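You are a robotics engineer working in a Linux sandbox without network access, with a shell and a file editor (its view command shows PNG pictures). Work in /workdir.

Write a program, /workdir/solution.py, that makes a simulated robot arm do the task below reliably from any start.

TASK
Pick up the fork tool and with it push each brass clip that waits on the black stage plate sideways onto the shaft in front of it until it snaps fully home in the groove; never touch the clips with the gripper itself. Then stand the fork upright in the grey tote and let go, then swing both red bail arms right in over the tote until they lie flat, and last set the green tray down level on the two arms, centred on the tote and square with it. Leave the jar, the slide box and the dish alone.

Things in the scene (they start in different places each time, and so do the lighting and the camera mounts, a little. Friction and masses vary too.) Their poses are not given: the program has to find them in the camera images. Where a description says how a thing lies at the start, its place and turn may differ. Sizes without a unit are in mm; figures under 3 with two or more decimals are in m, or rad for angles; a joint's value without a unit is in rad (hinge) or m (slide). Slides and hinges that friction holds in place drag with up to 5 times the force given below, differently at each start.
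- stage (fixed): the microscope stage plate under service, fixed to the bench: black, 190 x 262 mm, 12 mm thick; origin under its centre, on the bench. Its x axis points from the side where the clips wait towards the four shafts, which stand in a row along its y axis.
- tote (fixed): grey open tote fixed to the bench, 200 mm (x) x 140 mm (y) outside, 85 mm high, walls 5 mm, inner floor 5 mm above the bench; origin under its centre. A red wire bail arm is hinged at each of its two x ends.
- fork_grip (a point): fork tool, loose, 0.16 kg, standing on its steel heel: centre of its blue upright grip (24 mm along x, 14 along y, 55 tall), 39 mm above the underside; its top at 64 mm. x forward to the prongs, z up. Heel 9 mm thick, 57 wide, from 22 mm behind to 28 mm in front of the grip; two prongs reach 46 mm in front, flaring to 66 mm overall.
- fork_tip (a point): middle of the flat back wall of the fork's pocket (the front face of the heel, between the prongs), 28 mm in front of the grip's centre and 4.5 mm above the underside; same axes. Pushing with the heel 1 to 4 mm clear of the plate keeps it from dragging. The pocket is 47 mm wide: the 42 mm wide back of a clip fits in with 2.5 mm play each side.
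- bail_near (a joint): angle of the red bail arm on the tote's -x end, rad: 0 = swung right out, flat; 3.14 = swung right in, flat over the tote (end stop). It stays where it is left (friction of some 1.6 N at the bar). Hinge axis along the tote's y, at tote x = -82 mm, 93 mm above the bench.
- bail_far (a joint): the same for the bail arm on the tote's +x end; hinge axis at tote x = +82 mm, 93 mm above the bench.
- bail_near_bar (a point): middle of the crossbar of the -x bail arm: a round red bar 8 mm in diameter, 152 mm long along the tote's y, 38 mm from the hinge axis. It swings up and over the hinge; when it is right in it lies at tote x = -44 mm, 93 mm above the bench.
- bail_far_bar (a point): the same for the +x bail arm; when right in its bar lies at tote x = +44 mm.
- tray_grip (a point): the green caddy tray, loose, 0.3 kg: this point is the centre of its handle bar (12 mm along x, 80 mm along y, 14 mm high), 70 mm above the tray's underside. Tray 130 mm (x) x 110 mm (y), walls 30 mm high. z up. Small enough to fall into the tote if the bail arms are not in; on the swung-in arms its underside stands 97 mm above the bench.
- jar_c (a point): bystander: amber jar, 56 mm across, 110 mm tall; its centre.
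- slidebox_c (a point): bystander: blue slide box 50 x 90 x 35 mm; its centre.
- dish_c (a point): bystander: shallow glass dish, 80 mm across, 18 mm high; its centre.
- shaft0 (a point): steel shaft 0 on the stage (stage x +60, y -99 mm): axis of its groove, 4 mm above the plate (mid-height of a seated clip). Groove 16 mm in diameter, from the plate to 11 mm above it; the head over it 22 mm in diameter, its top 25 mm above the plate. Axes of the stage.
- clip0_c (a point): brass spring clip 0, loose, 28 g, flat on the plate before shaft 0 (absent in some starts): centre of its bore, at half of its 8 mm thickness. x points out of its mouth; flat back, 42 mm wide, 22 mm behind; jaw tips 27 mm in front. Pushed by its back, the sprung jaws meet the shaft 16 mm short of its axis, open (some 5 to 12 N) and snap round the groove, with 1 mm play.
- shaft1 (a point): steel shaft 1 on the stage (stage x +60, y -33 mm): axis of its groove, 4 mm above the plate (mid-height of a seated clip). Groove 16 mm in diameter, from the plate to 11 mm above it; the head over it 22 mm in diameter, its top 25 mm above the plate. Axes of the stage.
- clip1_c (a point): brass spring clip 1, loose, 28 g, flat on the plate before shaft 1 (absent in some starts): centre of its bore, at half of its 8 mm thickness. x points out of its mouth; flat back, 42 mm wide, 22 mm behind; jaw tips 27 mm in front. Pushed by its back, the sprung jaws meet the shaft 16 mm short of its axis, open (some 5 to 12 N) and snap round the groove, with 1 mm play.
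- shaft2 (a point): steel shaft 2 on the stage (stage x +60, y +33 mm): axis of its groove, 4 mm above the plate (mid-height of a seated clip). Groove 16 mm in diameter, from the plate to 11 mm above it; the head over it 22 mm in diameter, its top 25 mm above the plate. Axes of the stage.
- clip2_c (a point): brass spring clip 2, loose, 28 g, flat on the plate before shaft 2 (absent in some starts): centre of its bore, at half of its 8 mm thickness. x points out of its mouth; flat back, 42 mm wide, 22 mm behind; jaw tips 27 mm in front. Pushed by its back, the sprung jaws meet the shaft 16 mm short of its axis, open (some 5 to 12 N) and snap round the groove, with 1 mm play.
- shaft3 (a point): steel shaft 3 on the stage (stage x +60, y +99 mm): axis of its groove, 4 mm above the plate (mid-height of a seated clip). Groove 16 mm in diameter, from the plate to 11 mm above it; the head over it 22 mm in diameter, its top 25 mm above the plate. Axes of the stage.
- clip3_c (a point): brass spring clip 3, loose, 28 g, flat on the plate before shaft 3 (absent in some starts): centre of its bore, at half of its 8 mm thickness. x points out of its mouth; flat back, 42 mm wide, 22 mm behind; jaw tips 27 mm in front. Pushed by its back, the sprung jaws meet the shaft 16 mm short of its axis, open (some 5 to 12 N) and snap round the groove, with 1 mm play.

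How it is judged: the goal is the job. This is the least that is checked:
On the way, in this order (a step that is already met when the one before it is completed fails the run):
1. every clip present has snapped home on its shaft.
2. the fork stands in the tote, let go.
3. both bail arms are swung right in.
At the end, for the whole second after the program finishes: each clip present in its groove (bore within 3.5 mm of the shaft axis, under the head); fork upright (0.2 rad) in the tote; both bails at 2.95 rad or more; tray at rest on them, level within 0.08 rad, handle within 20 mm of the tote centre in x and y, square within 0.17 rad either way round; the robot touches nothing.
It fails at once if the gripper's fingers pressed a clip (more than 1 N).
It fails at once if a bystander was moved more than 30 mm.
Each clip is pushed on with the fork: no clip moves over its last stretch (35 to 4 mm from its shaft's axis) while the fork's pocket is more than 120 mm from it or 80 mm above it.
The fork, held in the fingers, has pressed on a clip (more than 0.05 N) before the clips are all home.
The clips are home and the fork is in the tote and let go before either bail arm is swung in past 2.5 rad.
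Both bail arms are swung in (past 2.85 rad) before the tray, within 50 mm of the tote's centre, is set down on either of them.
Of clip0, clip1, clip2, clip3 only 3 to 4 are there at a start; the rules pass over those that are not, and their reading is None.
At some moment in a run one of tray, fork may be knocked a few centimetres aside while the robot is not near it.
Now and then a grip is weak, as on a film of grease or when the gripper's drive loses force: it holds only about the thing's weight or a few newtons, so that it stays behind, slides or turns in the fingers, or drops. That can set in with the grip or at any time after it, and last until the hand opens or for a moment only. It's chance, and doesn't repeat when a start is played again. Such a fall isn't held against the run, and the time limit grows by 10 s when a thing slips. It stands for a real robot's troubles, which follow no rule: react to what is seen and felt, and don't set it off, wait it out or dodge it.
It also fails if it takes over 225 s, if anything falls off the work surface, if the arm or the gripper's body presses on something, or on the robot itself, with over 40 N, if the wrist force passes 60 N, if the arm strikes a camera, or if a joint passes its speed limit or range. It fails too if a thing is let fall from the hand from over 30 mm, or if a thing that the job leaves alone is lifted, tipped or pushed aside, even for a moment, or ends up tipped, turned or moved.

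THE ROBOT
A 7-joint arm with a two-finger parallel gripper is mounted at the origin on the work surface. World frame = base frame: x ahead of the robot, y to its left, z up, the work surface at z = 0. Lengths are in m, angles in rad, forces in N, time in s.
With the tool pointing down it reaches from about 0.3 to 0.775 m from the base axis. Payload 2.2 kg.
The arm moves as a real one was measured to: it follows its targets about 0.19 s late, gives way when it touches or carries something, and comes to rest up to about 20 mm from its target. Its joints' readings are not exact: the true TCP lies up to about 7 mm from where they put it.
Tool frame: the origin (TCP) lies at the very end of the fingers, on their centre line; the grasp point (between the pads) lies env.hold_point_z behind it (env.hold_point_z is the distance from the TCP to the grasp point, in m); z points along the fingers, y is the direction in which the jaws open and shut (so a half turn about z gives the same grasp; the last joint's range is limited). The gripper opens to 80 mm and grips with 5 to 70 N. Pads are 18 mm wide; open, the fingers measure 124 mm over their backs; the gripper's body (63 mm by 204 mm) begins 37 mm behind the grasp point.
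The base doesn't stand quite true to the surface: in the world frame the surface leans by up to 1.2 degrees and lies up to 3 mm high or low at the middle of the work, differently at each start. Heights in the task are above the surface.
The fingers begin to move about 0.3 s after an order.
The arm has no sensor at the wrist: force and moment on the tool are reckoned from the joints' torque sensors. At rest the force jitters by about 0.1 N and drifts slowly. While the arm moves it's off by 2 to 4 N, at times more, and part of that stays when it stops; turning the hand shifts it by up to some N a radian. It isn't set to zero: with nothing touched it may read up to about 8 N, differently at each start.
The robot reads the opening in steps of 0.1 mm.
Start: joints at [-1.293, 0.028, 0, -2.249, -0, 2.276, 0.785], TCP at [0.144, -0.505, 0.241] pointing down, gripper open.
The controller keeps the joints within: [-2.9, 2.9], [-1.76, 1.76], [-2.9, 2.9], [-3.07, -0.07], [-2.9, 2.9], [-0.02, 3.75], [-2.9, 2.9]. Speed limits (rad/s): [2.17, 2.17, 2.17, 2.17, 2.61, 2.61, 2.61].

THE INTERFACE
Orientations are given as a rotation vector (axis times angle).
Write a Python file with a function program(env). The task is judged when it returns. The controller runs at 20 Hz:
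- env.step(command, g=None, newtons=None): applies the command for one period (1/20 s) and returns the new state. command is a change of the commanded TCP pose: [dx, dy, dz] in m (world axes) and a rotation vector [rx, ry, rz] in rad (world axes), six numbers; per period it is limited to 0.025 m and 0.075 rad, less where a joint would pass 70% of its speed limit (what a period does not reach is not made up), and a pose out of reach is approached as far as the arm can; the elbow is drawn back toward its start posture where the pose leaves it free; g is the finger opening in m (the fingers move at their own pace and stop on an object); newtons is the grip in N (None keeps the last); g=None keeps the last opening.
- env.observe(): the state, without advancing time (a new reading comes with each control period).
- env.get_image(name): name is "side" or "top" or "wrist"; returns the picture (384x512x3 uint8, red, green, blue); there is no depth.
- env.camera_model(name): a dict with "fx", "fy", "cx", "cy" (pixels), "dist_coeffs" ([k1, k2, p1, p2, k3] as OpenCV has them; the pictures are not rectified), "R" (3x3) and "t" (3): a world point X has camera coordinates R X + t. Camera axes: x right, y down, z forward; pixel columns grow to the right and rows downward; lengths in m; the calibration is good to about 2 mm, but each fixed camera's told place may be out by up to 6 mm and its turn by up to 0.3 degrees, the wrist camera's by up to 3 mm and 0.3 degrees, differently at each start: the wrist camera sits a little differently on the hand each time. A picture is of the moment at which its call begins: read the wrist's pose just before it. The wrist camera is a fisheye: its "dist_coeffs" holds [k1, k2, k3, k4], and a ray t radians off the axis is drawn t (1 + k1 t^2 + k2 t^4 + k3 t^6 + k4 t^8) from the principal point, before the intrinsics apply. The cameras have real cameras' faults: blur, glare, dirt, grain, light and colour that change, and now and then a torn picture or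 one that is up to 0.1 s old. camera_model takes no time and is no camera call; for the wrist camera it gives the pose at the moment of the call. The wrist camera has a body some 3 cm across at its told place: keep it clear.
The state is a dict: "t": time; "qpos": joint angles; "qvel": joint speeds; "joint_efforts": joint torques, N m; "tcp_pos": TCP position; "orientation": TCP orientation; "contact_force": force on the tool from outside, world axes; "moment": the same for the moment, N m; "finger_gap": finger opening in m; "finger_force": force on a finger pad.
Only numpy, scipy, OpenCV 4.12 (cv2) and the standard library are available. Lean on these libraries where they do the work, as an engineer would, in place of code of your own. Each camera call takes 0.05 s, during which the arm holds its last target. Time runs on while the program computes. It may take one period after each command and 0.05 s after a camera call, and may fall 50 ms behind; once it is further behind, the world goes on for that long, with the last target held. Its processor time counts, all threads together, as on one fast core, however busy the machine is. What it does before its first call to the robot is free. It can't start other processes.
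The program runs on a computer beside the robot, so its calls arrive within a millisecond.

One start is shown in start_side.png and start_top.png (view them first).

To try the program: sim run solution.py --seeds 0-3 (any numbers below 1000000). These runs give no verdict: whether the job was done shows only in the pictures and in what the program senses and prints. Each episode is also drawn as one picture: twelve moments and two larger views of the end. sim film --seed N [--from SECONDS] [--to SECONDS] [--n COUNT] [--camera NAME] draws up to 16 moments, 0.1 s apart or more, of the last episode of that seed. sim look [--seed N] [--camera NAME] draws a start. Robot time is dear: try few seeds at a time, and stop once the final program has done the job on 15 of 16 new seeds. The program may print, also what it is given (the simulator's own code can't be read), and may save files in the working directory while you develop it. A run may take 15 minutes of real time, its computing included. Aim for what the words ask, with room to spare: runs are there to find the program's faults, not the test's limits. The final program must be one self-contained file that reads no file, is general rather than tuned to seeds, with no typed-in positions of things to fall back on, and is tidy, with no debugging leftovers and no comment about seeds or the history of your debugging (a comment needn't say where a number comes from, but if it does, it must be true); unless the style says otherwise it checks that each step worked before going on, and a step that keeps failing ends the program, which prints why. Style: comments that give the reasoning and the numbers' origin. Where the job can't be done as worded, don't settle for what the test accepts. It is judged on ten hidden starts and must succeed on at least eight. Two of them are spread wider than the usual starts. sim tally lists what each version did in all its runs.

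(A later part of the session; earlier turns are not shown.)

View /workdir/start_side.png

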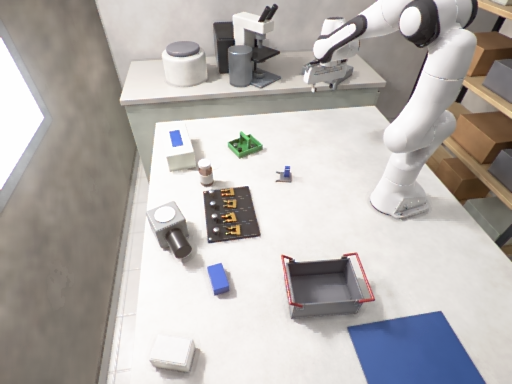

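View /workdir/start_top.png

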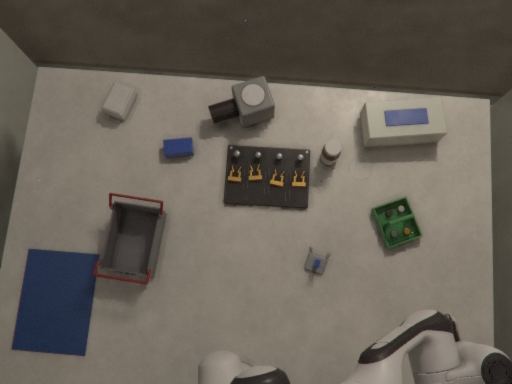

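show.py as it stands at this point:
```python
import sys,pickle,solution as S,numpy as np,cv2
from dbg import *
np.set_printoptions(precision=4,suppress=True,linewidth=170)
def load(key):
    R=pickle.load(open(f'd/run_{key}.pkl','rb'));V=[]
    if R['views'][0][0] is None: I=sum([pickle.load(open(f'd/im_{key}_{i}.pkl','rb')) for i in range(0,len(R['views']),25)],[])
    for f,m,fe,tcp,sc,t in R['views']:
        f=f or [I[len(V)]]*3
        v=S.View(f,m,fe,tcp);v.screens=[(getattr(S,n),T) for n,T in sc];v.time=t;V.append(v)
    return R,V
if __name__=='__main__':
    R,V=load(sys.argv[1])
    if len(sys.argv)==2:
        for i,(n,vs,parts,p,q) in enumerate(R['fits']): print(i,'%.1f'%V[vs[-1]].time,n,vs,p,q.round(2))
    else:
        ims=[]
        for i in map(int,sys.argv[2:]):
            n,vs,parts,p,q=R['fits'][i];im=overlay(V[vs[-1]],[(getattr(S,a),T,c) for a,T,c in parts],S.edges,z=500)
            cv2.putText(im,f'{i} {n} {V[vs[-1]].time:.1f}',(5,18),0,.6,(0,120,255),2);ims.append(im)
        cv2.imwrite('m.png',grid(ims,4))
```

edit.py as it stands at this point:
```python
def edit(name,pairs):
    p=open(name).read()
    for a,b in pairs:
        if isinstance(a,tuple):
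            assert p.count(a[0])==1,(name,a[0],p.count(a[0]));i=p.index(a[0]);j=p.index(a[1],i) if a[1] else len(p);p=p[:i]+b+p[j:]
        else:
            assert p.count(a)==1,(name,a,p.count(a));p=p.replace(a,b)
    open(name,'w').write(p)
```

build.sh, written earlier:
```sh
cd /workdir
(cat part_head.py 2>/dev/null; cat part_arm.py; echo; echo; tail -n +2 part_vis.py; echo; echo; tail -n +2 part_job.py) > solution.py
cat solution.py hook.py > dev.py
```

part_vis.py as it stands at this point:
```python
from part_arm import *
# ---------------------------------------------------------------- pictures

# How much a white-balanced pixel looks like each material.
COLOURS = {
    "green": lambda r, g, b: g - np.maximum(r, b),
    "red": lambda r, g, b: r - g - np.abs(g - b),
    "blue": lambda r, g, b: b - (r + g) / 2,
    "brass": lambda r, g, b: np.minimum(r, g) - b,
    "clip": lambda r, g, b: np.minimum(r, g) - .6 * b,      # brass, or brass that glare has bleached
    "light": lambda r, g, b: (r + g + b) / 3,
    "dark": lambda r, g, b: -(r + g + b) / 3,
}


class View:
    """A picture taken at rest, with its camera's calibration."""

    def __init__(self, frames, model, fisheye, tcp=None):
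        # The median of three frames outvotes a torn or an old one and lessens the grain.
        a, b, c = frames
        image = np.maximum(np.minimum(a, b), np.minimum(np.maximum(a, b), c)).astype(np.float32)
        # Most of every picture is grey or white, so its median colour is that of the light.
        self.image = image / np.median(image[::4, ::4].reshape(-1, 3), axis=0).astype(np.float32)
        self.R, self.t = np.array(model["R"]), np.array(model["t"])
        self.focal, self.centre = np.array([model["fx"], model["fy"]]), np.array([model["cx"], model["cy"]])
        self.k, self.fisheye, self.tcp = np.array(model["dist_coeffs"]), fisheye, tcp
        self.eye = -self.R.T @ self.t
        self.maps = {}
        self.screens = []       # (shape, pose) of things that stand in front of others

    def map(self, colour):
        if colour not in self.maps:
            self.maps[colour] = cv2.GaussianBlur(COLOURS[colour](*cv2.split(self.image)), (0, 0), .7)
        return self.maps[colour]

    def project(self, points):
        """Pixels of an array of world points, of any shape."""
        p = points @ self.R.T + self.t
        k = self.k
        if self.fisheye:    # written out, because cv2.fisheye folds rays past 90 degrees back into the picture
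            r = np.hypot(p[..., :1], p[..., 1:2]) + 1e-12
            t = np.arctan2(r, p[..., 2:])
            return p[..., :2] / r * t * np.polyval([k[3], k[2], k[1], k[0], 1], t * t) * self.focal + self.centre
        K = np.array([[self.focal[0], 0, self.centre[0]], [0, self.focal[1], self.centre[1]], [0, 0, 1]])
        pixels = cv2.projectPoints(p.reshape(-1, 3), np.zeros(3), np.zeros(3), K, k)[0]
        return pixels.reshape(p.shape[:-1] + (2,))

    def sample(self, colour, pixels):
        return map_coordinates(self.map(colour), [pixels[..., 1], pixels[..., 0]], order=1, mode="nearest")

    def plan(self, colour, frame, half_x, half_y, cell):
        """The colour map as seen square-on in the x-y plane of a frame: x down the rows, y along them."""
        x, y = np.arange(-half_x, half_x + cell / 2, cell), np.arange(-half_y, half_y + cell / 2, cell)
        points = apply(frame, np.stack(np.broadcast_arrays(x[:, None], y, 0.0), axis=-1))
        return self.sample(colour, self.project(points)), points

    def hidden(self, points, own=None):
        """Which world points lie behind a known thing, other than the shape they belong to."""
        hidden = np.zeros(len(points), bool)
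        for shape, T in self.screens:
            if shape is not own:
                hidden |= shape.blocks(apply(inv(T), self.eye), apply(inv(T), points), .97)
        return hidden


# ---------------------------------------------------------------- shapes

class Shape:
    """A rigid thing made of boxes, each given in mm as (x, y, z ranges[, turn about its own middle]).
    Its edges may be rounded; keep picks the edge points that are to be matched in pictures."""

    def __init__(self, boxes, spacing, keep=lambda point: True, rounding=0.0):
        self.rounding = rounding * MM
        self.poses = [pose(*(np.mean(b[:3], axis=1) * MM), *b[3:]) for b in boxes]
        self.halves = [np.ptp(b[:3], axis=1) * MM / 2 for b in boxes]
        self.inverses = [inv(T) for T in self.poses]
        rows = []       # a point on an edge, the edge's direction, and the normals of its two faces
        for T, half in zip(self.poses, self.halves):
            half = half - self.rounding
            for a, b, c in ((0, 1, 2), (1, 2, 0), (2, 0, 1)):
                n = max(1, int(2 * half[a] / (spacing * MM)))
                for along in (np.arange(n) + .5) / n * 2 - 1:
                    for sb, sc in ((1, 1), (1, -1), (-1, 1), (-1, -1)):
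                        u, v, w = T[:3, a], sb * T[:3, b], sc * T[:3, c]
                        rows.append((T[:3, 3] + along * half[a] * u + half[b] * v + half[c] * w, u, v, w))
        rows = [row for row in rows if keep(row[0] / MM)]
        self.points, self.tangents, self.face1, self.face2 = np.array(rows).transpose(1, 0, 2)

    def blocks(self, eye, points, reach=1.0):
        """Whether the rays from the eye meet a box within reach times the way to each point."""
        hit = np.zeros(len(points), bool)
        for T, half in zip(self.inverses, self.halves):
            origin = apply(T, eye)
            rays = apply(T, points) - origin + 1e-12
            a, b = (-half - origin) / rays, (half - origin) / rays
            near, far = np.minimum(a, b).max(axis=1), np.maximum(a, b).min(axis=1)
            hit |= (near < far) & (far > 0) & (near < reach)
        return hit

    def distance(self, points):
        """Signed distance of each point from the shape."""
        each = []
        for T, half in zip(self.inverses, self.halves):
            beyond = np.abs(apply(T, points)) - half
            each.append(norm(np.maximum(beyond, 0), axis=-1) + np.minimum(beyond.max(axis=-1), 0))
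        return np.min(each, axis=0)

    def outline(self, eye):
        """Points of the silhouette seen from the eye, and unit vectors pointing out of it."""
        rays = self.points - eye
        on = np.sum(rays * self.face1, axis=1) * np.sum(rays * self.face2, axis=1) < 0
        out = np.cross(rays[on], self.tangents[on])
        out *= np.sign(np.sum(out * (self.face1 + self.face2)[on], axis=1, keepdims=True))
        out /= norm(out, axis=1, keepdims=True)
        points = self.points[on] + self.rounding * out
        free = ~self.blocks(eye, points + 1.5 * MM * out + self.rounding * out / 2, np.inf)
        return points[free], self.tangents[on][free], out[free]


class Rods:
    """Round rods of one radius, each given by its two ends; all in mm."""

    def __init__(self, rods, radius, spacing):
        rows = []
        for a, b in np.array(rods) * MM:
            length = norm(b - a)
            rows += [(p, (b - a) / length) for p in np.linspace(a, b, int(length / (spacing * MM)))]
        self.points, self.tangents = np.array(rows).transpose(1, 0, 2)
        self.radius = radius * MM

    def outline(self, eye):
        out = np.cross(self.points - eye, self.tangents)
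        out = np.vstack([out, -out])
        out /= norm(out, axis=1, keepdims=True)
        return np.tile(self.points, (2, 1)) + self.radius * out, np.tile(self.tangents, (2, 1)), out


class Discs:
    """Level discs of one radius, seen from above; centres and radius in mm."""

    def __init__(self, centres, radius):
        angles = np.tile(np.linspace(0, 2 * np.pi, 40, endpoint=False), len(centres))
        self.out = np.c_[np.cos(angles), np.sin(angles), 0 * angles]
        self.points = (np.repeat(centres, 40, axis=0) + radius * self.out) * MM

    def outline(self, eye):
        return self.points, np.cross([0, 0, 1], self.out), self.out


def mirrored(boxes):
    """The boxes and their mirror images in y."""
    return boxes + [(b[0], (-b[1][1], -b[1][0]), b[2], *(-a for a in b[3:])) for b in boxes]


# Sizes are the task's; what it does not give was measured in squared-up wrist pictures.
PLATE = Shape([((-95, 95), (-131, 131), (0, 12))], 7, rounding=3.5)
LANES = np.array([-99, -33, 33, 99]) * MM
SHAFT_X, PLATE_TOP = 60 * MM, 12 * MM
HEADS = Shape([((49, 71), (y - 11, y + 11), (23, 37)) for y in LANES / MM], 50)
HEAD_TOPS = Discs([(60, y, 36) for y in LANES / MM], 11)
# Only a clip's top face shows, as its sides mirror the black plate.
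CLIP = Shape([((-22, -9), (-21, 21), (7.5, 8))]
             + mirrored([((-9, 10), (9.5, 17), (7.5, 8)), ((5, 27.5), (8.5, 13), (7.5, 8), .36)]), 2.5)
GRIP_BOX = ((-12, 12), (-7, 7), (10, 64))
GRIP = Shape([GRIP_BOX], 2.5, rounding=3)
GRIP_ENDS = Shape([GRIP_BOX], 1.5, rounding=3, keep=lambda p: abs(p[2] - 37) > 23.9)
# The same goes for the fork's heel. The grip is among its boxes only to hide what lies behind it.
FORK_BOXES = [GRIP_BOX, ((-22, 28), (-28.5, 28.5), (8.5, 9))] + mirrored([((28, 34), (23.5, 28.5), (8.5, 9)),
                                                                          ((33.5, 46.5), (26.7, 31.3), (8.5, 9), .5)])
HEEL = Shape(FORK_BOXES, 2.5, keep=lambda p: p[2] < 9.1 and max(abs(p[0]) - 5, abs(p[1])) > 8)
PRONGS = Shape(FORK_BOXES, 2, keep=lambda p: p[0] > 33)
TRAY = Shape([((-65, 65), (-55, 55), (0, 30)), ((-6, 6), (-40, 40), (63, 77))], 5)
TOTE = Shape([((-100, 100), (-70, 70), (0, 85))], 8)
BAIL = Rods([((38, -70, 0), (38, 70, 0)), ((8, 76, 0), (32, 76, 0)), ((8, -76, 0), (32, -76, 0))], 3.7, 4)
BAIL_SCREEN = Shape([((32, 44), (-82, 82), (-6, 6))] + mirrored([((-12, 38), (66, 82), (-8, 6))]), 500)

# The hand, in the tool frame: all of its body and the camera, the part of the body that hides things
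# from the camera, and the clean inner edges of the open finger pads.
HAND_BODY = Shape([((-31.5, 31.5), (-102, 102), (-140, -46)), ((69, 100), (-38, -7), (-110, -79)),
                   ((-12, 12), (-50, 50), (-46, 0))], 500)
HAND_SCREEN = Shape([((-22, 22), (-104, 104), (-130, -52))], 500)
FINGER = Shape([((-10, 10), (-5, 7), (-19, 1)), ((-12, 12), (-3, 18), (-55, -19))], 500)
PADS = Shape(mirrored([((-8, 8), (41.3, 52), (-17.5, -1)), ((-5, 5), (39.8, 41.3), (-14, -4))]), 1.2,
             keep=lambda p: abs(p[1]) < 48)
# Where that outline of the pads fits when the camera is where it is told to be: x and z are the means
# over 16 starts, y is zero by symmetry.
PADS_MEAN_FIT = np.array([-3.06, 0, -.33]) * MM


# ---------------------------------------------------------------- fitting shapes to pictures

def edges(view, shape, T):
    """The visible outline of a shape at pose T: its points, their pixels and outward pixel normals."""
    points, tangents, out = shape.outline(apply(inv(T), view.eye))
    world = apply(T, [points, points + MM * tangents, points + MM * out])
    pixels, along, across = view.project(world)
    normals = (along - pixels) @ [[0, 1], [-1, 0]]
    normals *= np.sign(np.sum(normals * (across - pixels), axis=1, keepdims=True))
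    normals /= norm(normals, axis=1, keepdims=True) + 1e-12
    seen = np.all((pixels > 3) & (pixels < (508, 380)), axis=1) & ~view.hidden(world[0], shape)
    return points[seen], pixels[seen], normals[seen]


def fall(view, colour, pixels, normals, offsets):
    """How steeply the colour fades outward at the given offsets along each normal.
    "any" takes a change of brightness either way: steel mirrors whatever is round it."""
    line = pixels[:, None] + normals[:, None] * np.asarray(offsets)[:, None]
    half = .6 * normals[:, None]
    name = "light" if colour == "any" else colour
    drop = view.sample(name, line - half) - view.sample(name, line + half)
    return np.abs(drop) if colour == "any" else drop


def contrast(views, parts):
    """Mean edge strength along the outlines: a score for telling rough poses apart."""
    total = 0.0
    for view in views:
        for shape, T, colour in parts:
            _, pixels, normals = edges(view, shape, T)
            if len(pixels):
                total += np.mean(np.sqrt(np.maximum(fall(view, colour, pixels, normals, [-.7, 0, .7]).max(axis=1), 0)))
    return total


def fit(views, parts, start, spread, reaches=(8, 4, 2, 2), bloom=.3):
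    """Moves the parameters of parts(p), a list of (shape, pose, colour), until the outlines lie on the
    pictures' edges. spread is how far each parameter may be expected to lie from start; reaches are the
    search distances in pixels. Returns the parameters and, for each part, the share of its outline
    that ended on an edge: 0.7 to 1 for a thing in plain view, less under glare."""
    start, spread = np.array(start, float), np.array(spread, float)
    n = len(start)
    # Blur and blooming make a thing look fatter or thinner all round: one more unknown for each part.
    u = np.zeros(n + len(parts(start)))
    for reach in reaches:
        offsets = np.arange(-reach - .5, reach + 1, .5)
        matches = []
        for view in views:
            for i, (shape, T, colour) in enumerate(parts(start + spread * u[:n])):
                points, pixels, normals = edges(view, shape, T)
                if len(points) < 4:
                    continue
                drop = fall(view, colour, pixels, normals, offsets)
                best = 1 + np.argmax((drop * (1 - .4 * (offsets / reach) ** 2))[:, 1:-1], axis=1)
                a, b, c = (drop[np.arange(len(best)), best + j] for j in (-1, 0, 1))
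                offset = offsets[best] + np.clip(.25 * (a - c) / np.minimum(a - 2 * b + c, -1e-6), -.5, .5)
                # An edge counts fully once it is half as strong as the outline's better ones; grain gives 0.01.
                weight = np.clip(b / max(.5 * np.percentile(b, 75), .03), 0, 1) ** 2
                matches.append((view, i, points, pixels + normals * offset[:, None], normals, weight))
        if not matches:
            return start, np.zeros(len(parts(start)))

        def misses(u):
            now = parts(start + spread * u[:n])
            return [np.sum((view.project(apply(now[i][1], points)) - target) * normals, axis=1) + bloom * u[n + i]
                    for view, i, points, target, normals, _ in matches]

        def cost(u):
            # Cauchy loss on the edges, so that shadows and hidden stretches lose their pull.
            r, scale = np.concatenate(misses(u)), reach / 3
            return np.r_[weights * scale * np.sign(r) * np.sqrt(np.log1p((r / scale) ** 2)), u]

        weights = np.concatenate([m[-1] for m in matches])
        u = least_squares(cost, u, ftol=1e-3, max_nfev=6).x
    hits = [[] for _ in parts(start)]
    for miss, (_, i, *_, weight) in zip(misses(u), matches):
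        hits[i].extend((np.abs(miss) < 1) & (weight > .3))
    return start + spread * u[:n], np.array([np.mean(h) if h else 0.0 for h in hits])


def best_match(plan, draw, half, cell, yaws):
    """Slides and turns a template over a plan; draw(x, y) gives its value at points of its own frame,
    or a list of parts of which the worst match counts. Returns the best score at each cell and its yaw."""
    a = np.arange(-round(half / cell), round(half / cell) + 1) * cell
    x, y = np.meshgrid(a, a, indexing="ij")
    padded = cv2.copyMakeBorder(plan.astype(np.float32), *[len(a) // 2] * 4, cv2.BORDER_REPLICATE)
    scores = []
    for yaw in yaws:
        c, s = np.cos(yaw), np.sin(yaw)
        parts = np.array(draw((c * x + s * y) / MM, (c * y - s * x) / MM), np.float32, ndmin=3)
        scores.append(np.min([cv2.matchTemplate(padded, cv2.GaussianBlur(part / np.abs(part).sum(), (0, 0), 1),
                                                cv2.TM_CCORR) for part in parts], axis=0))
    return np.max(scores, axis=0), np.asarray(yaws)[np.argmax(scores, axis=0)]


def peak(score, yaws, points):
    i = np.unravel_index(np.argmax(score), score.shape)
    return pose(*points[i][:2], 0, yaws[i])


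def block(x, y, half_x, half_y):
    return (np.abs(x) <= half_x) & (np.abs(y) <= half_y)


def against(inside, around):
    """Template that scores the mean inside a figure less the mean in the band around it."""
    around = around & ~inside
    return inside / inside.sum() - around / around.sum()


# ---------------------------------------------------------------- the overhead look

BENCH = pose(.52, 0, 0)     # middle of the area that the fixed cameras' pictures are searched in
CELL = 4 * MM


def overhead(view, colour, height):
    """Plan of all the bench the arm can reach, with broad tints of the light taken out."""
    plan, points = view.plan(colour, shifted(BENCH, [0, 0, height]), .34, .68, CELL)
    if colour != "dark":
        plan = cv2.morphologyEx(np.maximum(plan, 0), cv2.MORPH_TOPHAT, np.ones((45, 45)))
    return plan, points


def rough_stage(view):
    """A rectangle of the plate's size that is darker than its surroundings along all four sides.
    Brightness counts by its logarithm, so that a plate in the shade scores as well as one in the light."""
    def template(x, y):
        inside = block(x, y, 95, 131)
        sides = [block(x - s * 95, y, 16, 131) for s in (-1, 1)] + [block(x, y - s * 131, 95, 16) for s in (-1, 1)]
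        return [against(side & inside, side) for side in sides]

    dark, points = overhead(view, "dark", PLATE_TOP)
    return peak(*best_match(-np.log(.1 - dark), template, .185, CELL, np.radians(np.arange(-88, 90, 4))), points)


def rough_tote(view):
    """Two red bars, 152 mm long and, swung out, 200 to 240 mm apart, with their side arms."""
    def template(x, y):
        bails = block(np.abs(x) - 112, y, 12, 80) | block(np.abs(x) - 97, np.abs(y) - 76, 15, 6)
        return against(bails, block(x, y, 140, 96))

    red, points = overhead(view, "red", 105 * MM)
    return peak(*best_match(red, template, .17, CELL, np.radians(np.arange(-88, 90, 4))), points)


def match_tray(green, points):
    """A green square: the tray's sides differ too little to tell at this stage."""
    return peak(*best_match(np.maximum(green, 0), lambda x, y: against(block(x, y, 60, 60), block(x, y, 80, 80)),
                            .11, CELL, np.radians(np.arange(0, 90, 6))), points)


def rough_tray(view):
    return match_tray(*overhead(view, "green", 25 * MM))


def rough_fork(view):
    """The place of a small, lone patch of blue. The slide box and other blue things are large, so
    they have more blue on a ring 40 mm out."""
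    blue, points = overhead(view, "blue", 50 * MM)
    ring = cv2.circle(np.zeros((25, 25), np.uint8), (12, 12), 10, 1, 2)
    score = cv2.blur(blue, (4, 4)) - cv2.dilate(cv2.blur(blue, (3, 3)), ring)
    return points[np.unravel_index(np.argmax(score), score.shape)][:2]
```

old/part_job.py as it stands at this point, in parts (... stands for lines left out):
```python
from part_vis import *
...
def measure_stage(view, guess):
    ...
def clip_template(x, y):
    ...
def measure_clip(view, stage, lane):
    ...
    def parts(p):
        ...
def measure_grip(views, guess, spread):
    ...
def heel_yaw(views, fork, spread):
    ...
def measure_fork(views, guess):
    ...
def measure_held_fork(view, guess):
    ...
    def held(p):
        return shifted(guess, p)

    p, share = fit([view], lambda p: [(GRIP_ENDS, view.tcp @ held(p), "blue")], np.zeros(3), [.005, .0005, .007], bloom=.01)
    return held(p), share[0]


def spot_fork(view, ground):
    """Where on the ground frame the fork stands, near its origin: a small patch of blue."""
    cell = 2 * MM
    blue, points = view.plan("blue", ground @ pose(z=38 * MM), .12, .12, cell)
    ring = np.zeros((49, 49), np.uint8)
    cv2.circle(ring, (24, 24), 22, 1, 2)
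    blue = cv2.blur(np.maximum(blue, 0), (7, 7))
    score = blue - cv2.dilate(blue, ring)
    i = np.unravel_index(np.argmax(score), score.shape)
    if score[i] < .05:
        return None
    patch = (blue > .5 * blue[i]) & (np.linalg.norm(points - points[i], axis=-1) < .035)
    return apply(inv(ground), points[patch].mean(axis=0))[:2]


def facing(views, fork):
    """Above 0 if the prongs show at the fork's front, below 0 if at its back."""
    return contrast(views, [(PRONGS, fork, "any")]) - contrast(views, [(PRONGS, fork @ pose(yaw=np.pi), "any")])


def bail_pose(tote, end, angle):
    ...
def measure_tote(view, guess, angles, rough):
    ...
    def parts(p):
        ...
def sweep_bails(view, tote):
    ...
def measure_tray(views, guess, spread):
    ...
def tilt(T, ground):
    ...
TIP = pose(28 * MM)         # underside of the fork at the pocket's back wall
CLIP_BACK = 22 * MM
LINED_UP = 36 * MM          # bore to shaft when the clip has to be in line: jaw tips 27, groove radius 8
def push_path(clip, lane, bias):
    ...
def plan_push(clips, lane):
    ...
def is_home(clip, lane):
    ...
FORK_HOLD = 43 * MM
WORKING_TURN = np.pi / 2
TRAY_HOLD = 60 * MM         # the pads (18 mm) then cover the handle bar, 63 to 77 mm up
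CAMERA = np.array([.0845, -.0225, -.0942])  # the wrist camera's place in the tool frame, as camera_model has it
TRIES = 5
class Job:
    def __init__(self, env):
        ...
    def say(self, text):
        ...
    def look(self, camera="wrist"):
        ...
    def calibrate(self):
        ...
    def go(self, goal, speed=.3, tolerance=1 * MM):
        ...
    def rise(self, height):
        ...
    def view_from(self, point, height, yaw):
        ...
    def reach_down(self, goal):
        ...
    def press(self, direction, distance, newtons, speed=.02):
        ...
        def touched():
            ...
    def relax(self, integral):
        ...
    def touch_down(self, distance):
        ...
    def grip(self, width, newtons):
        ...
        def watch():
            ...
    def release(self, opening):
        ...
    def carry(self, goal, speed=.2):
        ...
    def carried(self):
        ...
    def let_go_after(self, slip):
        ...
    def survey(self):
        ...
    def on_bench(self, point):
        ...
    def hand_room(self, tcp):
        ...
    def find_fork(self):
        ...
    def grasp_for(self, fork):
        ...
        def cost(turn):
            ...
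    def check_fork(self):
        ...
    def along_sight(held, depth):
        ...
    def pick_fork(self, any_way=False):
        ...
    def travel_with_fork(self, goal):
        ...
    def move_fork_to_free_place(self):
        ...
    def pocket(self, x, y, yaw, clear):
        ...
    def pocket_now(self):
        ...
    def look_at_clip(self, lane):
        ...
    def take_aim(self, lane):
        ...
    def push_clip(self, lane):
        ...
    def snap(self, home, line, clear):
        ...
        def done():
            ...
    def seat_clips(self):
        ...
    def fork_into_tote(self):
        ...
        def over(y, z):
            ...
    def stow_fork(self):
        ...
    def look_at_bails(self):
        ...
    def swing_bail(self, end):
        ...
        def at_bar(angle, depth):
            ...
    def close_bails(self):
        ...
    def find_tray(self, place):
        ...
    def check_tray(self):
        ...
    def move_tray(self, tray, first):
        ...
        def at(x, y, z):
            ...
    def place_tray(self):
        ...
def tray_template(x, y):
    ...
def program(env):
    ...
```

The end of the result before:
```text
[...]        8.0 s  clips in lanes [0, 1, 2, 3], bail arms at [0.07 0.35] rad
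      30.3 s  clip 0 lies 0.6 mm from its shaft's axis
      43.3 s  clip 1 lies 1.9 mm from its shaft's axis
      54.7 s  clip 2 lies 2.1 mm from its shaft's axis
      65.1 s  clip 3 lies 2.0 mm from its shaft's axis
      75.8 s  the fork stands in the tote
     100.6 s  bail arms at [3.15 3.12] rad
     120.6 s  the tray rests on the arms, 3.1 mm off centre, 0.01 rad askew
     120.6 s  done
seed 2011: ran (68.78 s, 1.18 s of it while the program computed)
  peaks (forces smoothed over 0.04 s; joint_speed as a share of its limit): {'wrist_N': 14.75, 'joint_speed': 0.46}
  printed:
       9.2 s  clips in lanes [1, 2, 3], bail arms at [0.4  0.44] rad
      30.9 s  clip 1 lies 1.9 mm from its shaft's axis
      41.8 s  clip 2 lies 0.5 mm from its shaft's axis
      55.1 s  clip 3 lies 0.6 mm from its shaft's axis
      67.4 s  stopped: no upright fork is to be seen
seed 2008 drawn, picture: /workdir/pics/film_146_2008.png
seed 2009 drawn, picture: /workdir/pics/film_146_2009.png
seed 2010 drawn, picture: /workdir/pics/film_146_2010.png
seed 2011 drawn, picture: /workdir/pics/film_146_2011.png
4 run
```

```bash
cd /workdir && sim film --seed 2011 --from 60 --to 68 --n 9 --camera wrist; cp $(ls -t pics/part_*2011* | head -1) m1.png
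```

View /workdir/m1.png

```text
picture: /workdir/pics/part_2_2011.png
```

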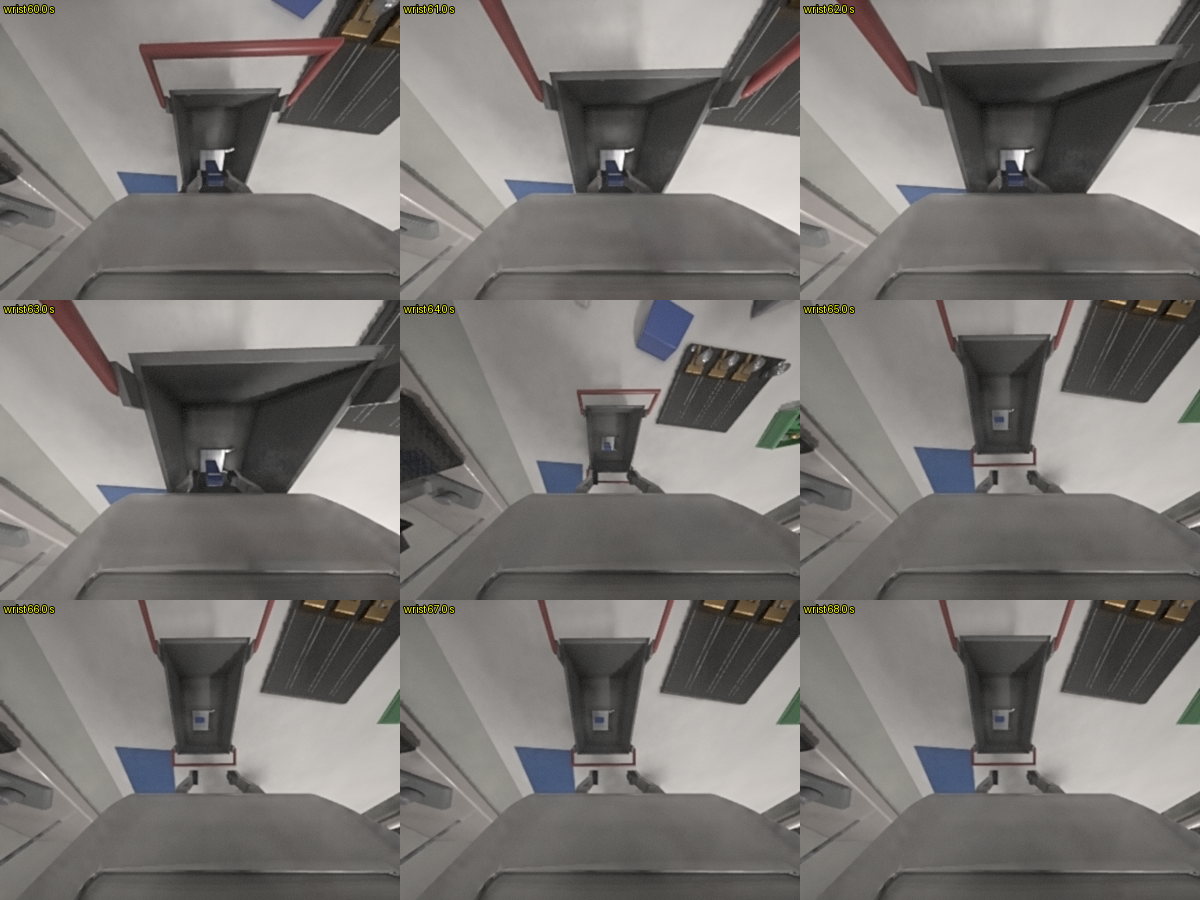

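```bash
cd /workdir && cp dev.py dev_stow.py && cat >> dev_stow.py <<'E'
Job.close_bails=Job.place_tray=lambda s:None
def _sc(self):self.pick_fork()
Job.seat_clips=_sc
E
sim run dev_stow.py --seeds 2011 | grep -v measure_c | tee out.txt; k=$(awk '/key/{print $2}' out.txt); python3 show.py $k | tail -14; n=$(python3 show.py $k | wc -l); python3 show.py $k $(seq $((n-4)) $((n-1)))
```

View /workdir/m.png

```text
seed 2011: ran (30.07 s, 0.72 s of it while the program computed)
  peaks (forces smoothed over 0.04 s; joint_speed as a share of its limit): {'wrist_N': 6.15, 'joint_speed': 0.45}
  printed:
    key 455127
       9.0 s  clips in lanes [1, 2, 3], bail arms at [0.4  0.44] rad
             facing 0.350
             facing 0.570
             facing 0.446
      28.6 s  the fork stands in the tote
      28.6 s  done
seed 2011 drawn, picture: /workdir/pics/film_147_2011.png
1 run
16 10.7 measure_grip [6] [-0.0007 -0.0009 -0.0004  0.0585  0.0003  0.001 ] [1.]
17 12.3 measure_grip [6, 7] [ 0.0002  0.0001  0.0001 -0.0015 -0.003   0.0017] [1.]
18 12.3 heel_yaw [6, 7] [ 0.0001 -0.0007 -0.023 ] [0.59]
19 12.3 measure_grip [6, 7] [ 0.0002  0.     -0.      0.0001 -0.0026  0.0011] [0.99]
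20 15.9 measure_held_fork [8] [-0.001   0.0007 -0.0016] [0.94]
21 17.0 measure_creep [9] [-0.0001  0.0055] [1.]
22 27.1 measure_grip [10] [-0.0122 -0.0013  0.0008  0.0982 -0.0026  0.0013] [0.22]
23 27.1 measure_grip [10] [-0.0056  0.0053  0.0005  0.4416 -0.002  -0.0012] [0.19]
24 27.1 measure_grip [10] [ 0.0038  0.0077  0.0008 -0.0428  0.     -0.0012] [0.22]
25 27.1 measure_grip [10] [ 0.008   0.003   0.0008 -0.7331  0.0003 -0.0017] [0.21]
26 28.5 measure_grip [12] [-0.0041 -0.0026 -0.     -0.0036 -0.0134  0.0078] [0.45]
27 28.5 measure_grip [12] [-0.0002  0.0015 -0.0003  0.923   0.0039  0.0163] [0.93]
28 28.5 measure_grip [12] [ 0.0014 -0.     -0.0003  0.1109  0.001   0.0001] [1.]
29 28.5 measure_grip [12] [ 0.0021 -0.0019 -0.0002 -0.6652 -0.019   0.0013] [1.]
```

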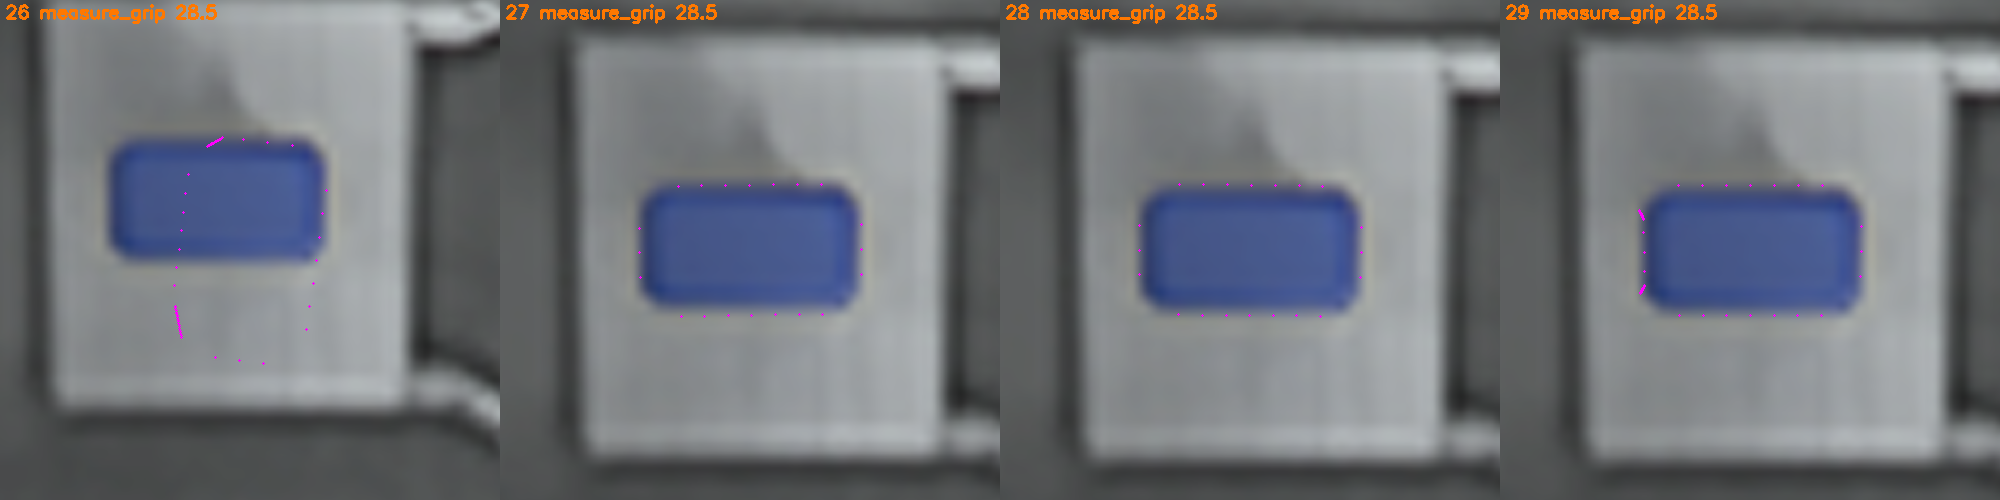

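```bash
cd /workdir && cat > t45.py <<'E'
from show import *
R,V=load('455127')
v=V[10];parts=R['fits'][22][2];ims=[overlay(v,[(S.GRIP,parts[0][1],'blue')],S.edges,box=(106,60,300,260),z=3)]
g=S.pose(*R['fits'][28][2][0][1][:3,3]);print(g[:3,3],parts[0][1][:3,3])
blue,points=v.plan('blue',g@S.pose(z=.033),.12,.12,.002)
ring=cv2.circle(np.zeros((49,49),np.uint8),(24,24),22,1,2);b=cv2.blur(np.maximum(blue,0),(7,7));sc=b-cv2.dilate(b,ring)
print(b[60,60],sc[60,60],sc.max(),np.unravel_index(sc.argmax(),sc.shape))
for a in (b,sc): ims.append(cv2.resize(cv2.cvtColor(np.clip(a*600,0,255).astype(np.uint8),cv2.COLOR_GRAY2BGR),(780,780))[:, :500+280][:780])
cv2.imwrite('m.png',np.hstack(ims))
E
python3 t45.py
```

View /workdir/m.png

```text
[0.469  0.3448 0.0083] [0.3456 0.452  0.0066]
0.39541727 0.37806895 0.41481084 (np.int64(0), np.int64(118))
```

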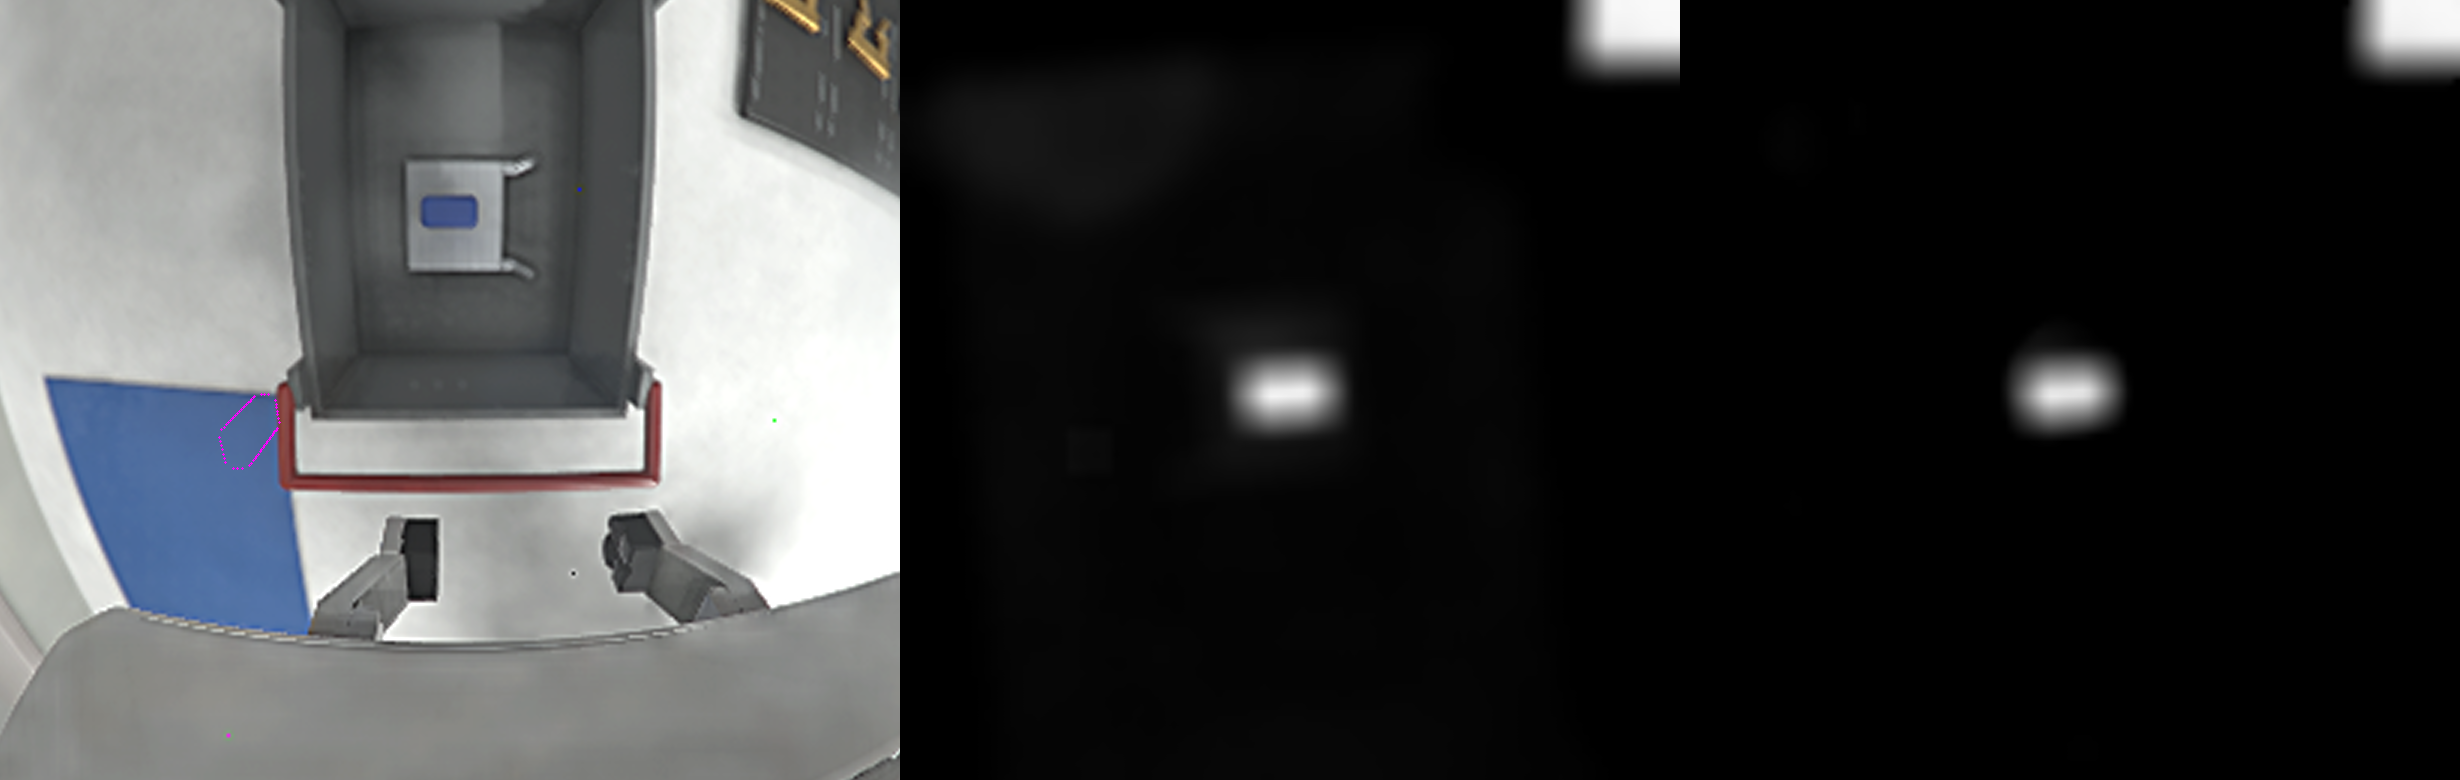

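```bash
cd /workdir && python3 - <<'E'
from edit import edit
edit('part_vis.py',[
(('def rough_fork',None),'''def lone_patches(blue, size, radius):
    """Scores patches of a size by how much bluer they are than anything on a ring round them (both in
    cells). The slide box and other large blue things score nothing, even where the plan's border cuts them."""
    blue = cv2.blur(np.maximum(blue, 0), (size, size))
    ring = cv2.circle(np.zeros((2 * radius + 5,) * 2, np.uint8), (radius + 2,) * 2, radius, 1, 2)
    return blue - cv2.dilate(blue, ring, borderType=cv2.BORDER_REPLICATE)


def rough_fork(view):
    """The place of the fork's grip: blue, some 15 mm across, with no blue 40 mm from it."""
    blue, points = overhead(view, "blue", 50 * MM)
    score = lone_patches(blue, 4, 10)
    return points[np.unravel_index(np.argmax(score), score.shape)][:2]
''')])
edit('part_job.py',[
(('def spot_fork','def facing'),'''def spot_fork(view, ground):
    """Where on the ground frame the fork stands, or None. The nearer to the origin, the likelier:
    a glimpse of something blue behind another thing can look small too."""
    blue, points = view.plan("blue", ground @ pose(z=38 * MM), .12, .12, 2 * MM)
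    places = apply(inv(ground), points)[..., :2]
    score = lone_patches(blue, 7, 22) * (1 - norm(places, axis=-1) / .2)
    i = np.unravel_index(np.argmax(score), score.shape)
    if score[i] < .04:      # the grip scores 0.1 or more
        return None
    return places[(score > .5 * score[i]) & (norm(places - places[i], axis=-1) < .035)].mean(axis=0)


''')])
E
sh build.sh; cat > t46.py <<'E'
from show import *
import glob,before as B
sc=[];n=0
for fn in glob.glob('d/run_*.pkl'):
    key=fn[6:-4]
    try:R,V=load(key)
    except Exception:continue
    if key=='587421' and 0:continue
    seen={}
    for nm,vs,parts,p,q in R['fits']:
        if nm=='measure_grip' and len(vs)==1 and q[0]>.9:seen[vs[0]]=parts[0][1]
    if key=='455127':seen[10]=seen[12]
    for i,T in seen.items():
        for off in ((0,0),(.03,-.03),(-.04,.02)):
            g=S.pose(T[0,3]+off[0],T[1,3]+off[1],T[2,3]);r=S.spot_fork(V[i],g);o=B.spot_fork(V[i],g);n+=1
            e=np.inf if r is None else np.linalg.norm(r+off);eo=np.inf if o is None else np.linalg.norm(o+off)
            if max(e,eo)>.008:print(key,i,off,'new %.3f old %.3f'%(e,eo))
        b,_=V[i].plan('blue',S.pose(*T[:2,3],T[2,3]+.038),.12,.12,.002);sc.append(S.lone_patches(b,7,22)[55:66,55:66].max())
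print(n,np.percentile(sc,[0,5,50]))
bad=0;agree=0;fs=glob.glob('d/start_*')
for fn in fs:
    d=pickle.load(open(fn,'rb'));f,m=d['top'];v=S.View([f[0],f[1],f[0]],m,False);f,m=d['side'];w=S.View([f[0],f[1],f[0]],m,False)
    a=S.rough_fork(v);bad+=np.linalg.norm(a-B.rough_fork(v))>.01;agree+=np.linalg.norm(a-S.rough_fork(w))<.04
print(len(fs),'top changed',bad,'side agrees',agree)
E
python3 t46.py
```

```text
455127 12 (0, 0) new 0.003 old 0.151
455127 10 (0, 0) new 0.003 old 0.152
719056 8 (0, 0) new 0.006 old 0.008
719056 8 (0.03, -0.03) new 0.008 old 0.008
719056 8 (-0.04, 0.02) new 0.006 old 0.008
719056 10 (0, 0) new 0.006 old 0.008
719056 10 (0.03, -0.03) new 0.008 old 0.008
719056 10 (-0.04, 0.02) new 0.006 old 0.008
719056 15 (0, 0) new 0.004 old 0.156
719056 17 (0.03, -0.03) new 0.006 old 0.153
719056 18 (0, 0) new 0.003 old 0.138
719056 18 (0.03, -0.03) new 0.005 old 0.146
719056 19 (0.03, -0.03) new 0.005 old 0.154
719056 20 (0, 0) new 0.019 old 0.014
719056 20 (0.03, -0.03) new 0.019 old 0.075
719056 20 (-0.04, 0.02) new 0.090 old 0.088
144 [0.0766 0.2278 0.4719]
56 top changed 0 side agrees 44
```

```bash
cd /workdir && sed -i 's/# the grip scores 0.1 or more/# the grip mostly scores 0.2 to 0.5/' part_job.py && sh build.sh && md5sum solution.py && sim run solution.py --seeds 3000-3003 | tee v1.txt
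```

```text
5a0425a678a0eacf83117a9d331f0b72  solution.py
seed 3000: ran (124.67 s, 1.27 s of it while the program computed)
  peaks (forces smoothed over 0.04 s; joint_speed as a share of its limit): {'wrist_N': 23.11, 'joint_speed': 0.53}
  printed:
       8.9 s  clips in lanes [1, 2, 3], bail arms at [0.   0.51] rad
      16.6 s  slip: the fingers went from 23.5 to 20.7 mm
      40.5 s  clip 1 lies 0.3 mm from its shaft's axis
      53.1 s  clip 2 lies 0.4 mm from its shaft's axis
      66.8 s  clip 3 lies 0.9 mm from its shaft's axis
      77.3 s  the fork stands in the tote
     101.9 s  bail arms at [3.19 3.13] rad
     123.2 s  the tray rests on the arms, 4.1 mm off centre, 0.00 rad askew
     123.2 s  done
seed 3001: ran (107.99 s, 1.14 s of it while the program computed)
  peaks (forces smoothed over 0.04 s; joint_speed as a share of its limit): {'wrist_N': 16.63, 'joint_speed': 0.48}
  printed:
       9.7 s  clips in lanes [0, 2, 3], bail arms at [0.36 0.4 ] rad
      32.0 s  clip 0 lies 1.2 mm from its shaft's axis
      42.5 s  clip 2 lies 0.8 mm from its shaft's axis
      52.9 s  clip 3 lies 0.5 mm from its shaft's axis
      63.1 s  the fork stands in the tote
      85.9 s  bail arms at [3.19 3.12] rad
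     106.5 s  the tray rests on the arms, 3.9 mm off centre, 0.00 rad askew
     106.5 s  done
seed 3002: ran (113.79 s, 1.19 s of it while the program computed)
  peaks (forces smoothed over 0.04 s; joint_speed as a share of its limit): {'wrist_N': 17.82, 'joint_speed': 0.44}
  printed:
       9.2 s  clips in lanes [0, 1, 2], bail arms at [0.18 0.61] rad
      28.8 s  clip 0 lies 0.7 mm from its shaft's axis
      42.7 s  clip 1 lies 1.7 mm from its shaft's axis
      56.2 s  clip 2 lies 1.7 mm from its shaft's axis
      66.8 s  the fork stands in the tote
      91.1 s  bail arms at [3.18 3.12] rad
     112.3 s  the tray rests on the arms, 3.8 mm off centre, 0.01 rad askew
     112.3 s  done
seed 3003: ran (119.32 s, 1.32 s of it while the program computed)
  peaks (forces smoothed over 0.04 s; joint_speed as a share of its limit): {'wrist_N': 24.97, 'joint_speed': 0.49}
  printed:
       7.8 s  clips in lanes [0, 1, 2, 3], bail arms at [0.43 0.48] rad
      28.1 s  clip 0 lies 1.2 mm from its shaft's axis
      40.0 s  clip 1 lies 1.1 mm from its shaft's axis
      53.0 s  clip 2 lies 0.7 mm from its shaft's axis
      65.4 s  clip 3 lies 1.3 mm from its shaft's axis
      75.5 s  the fork stands in the tote
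      97.5 s  bail arms at [3.16 3.14] rad
     117.9 s  the tray rests on the arms, 4.3 mm off centre, 0.01 rad askew
     117.9 s  done
seed 3000 drawn, picture: /workdir/pics/film_151_3000.png
seed 3001 drawn, picture: /workdir/pics/film_151_3001.png
seed 3002 drawn, picture: /workdir/pics/film_151_3002.png
seed 3003 drawn, picture: /workdir/pics/film_151_3003.png
4 run
```

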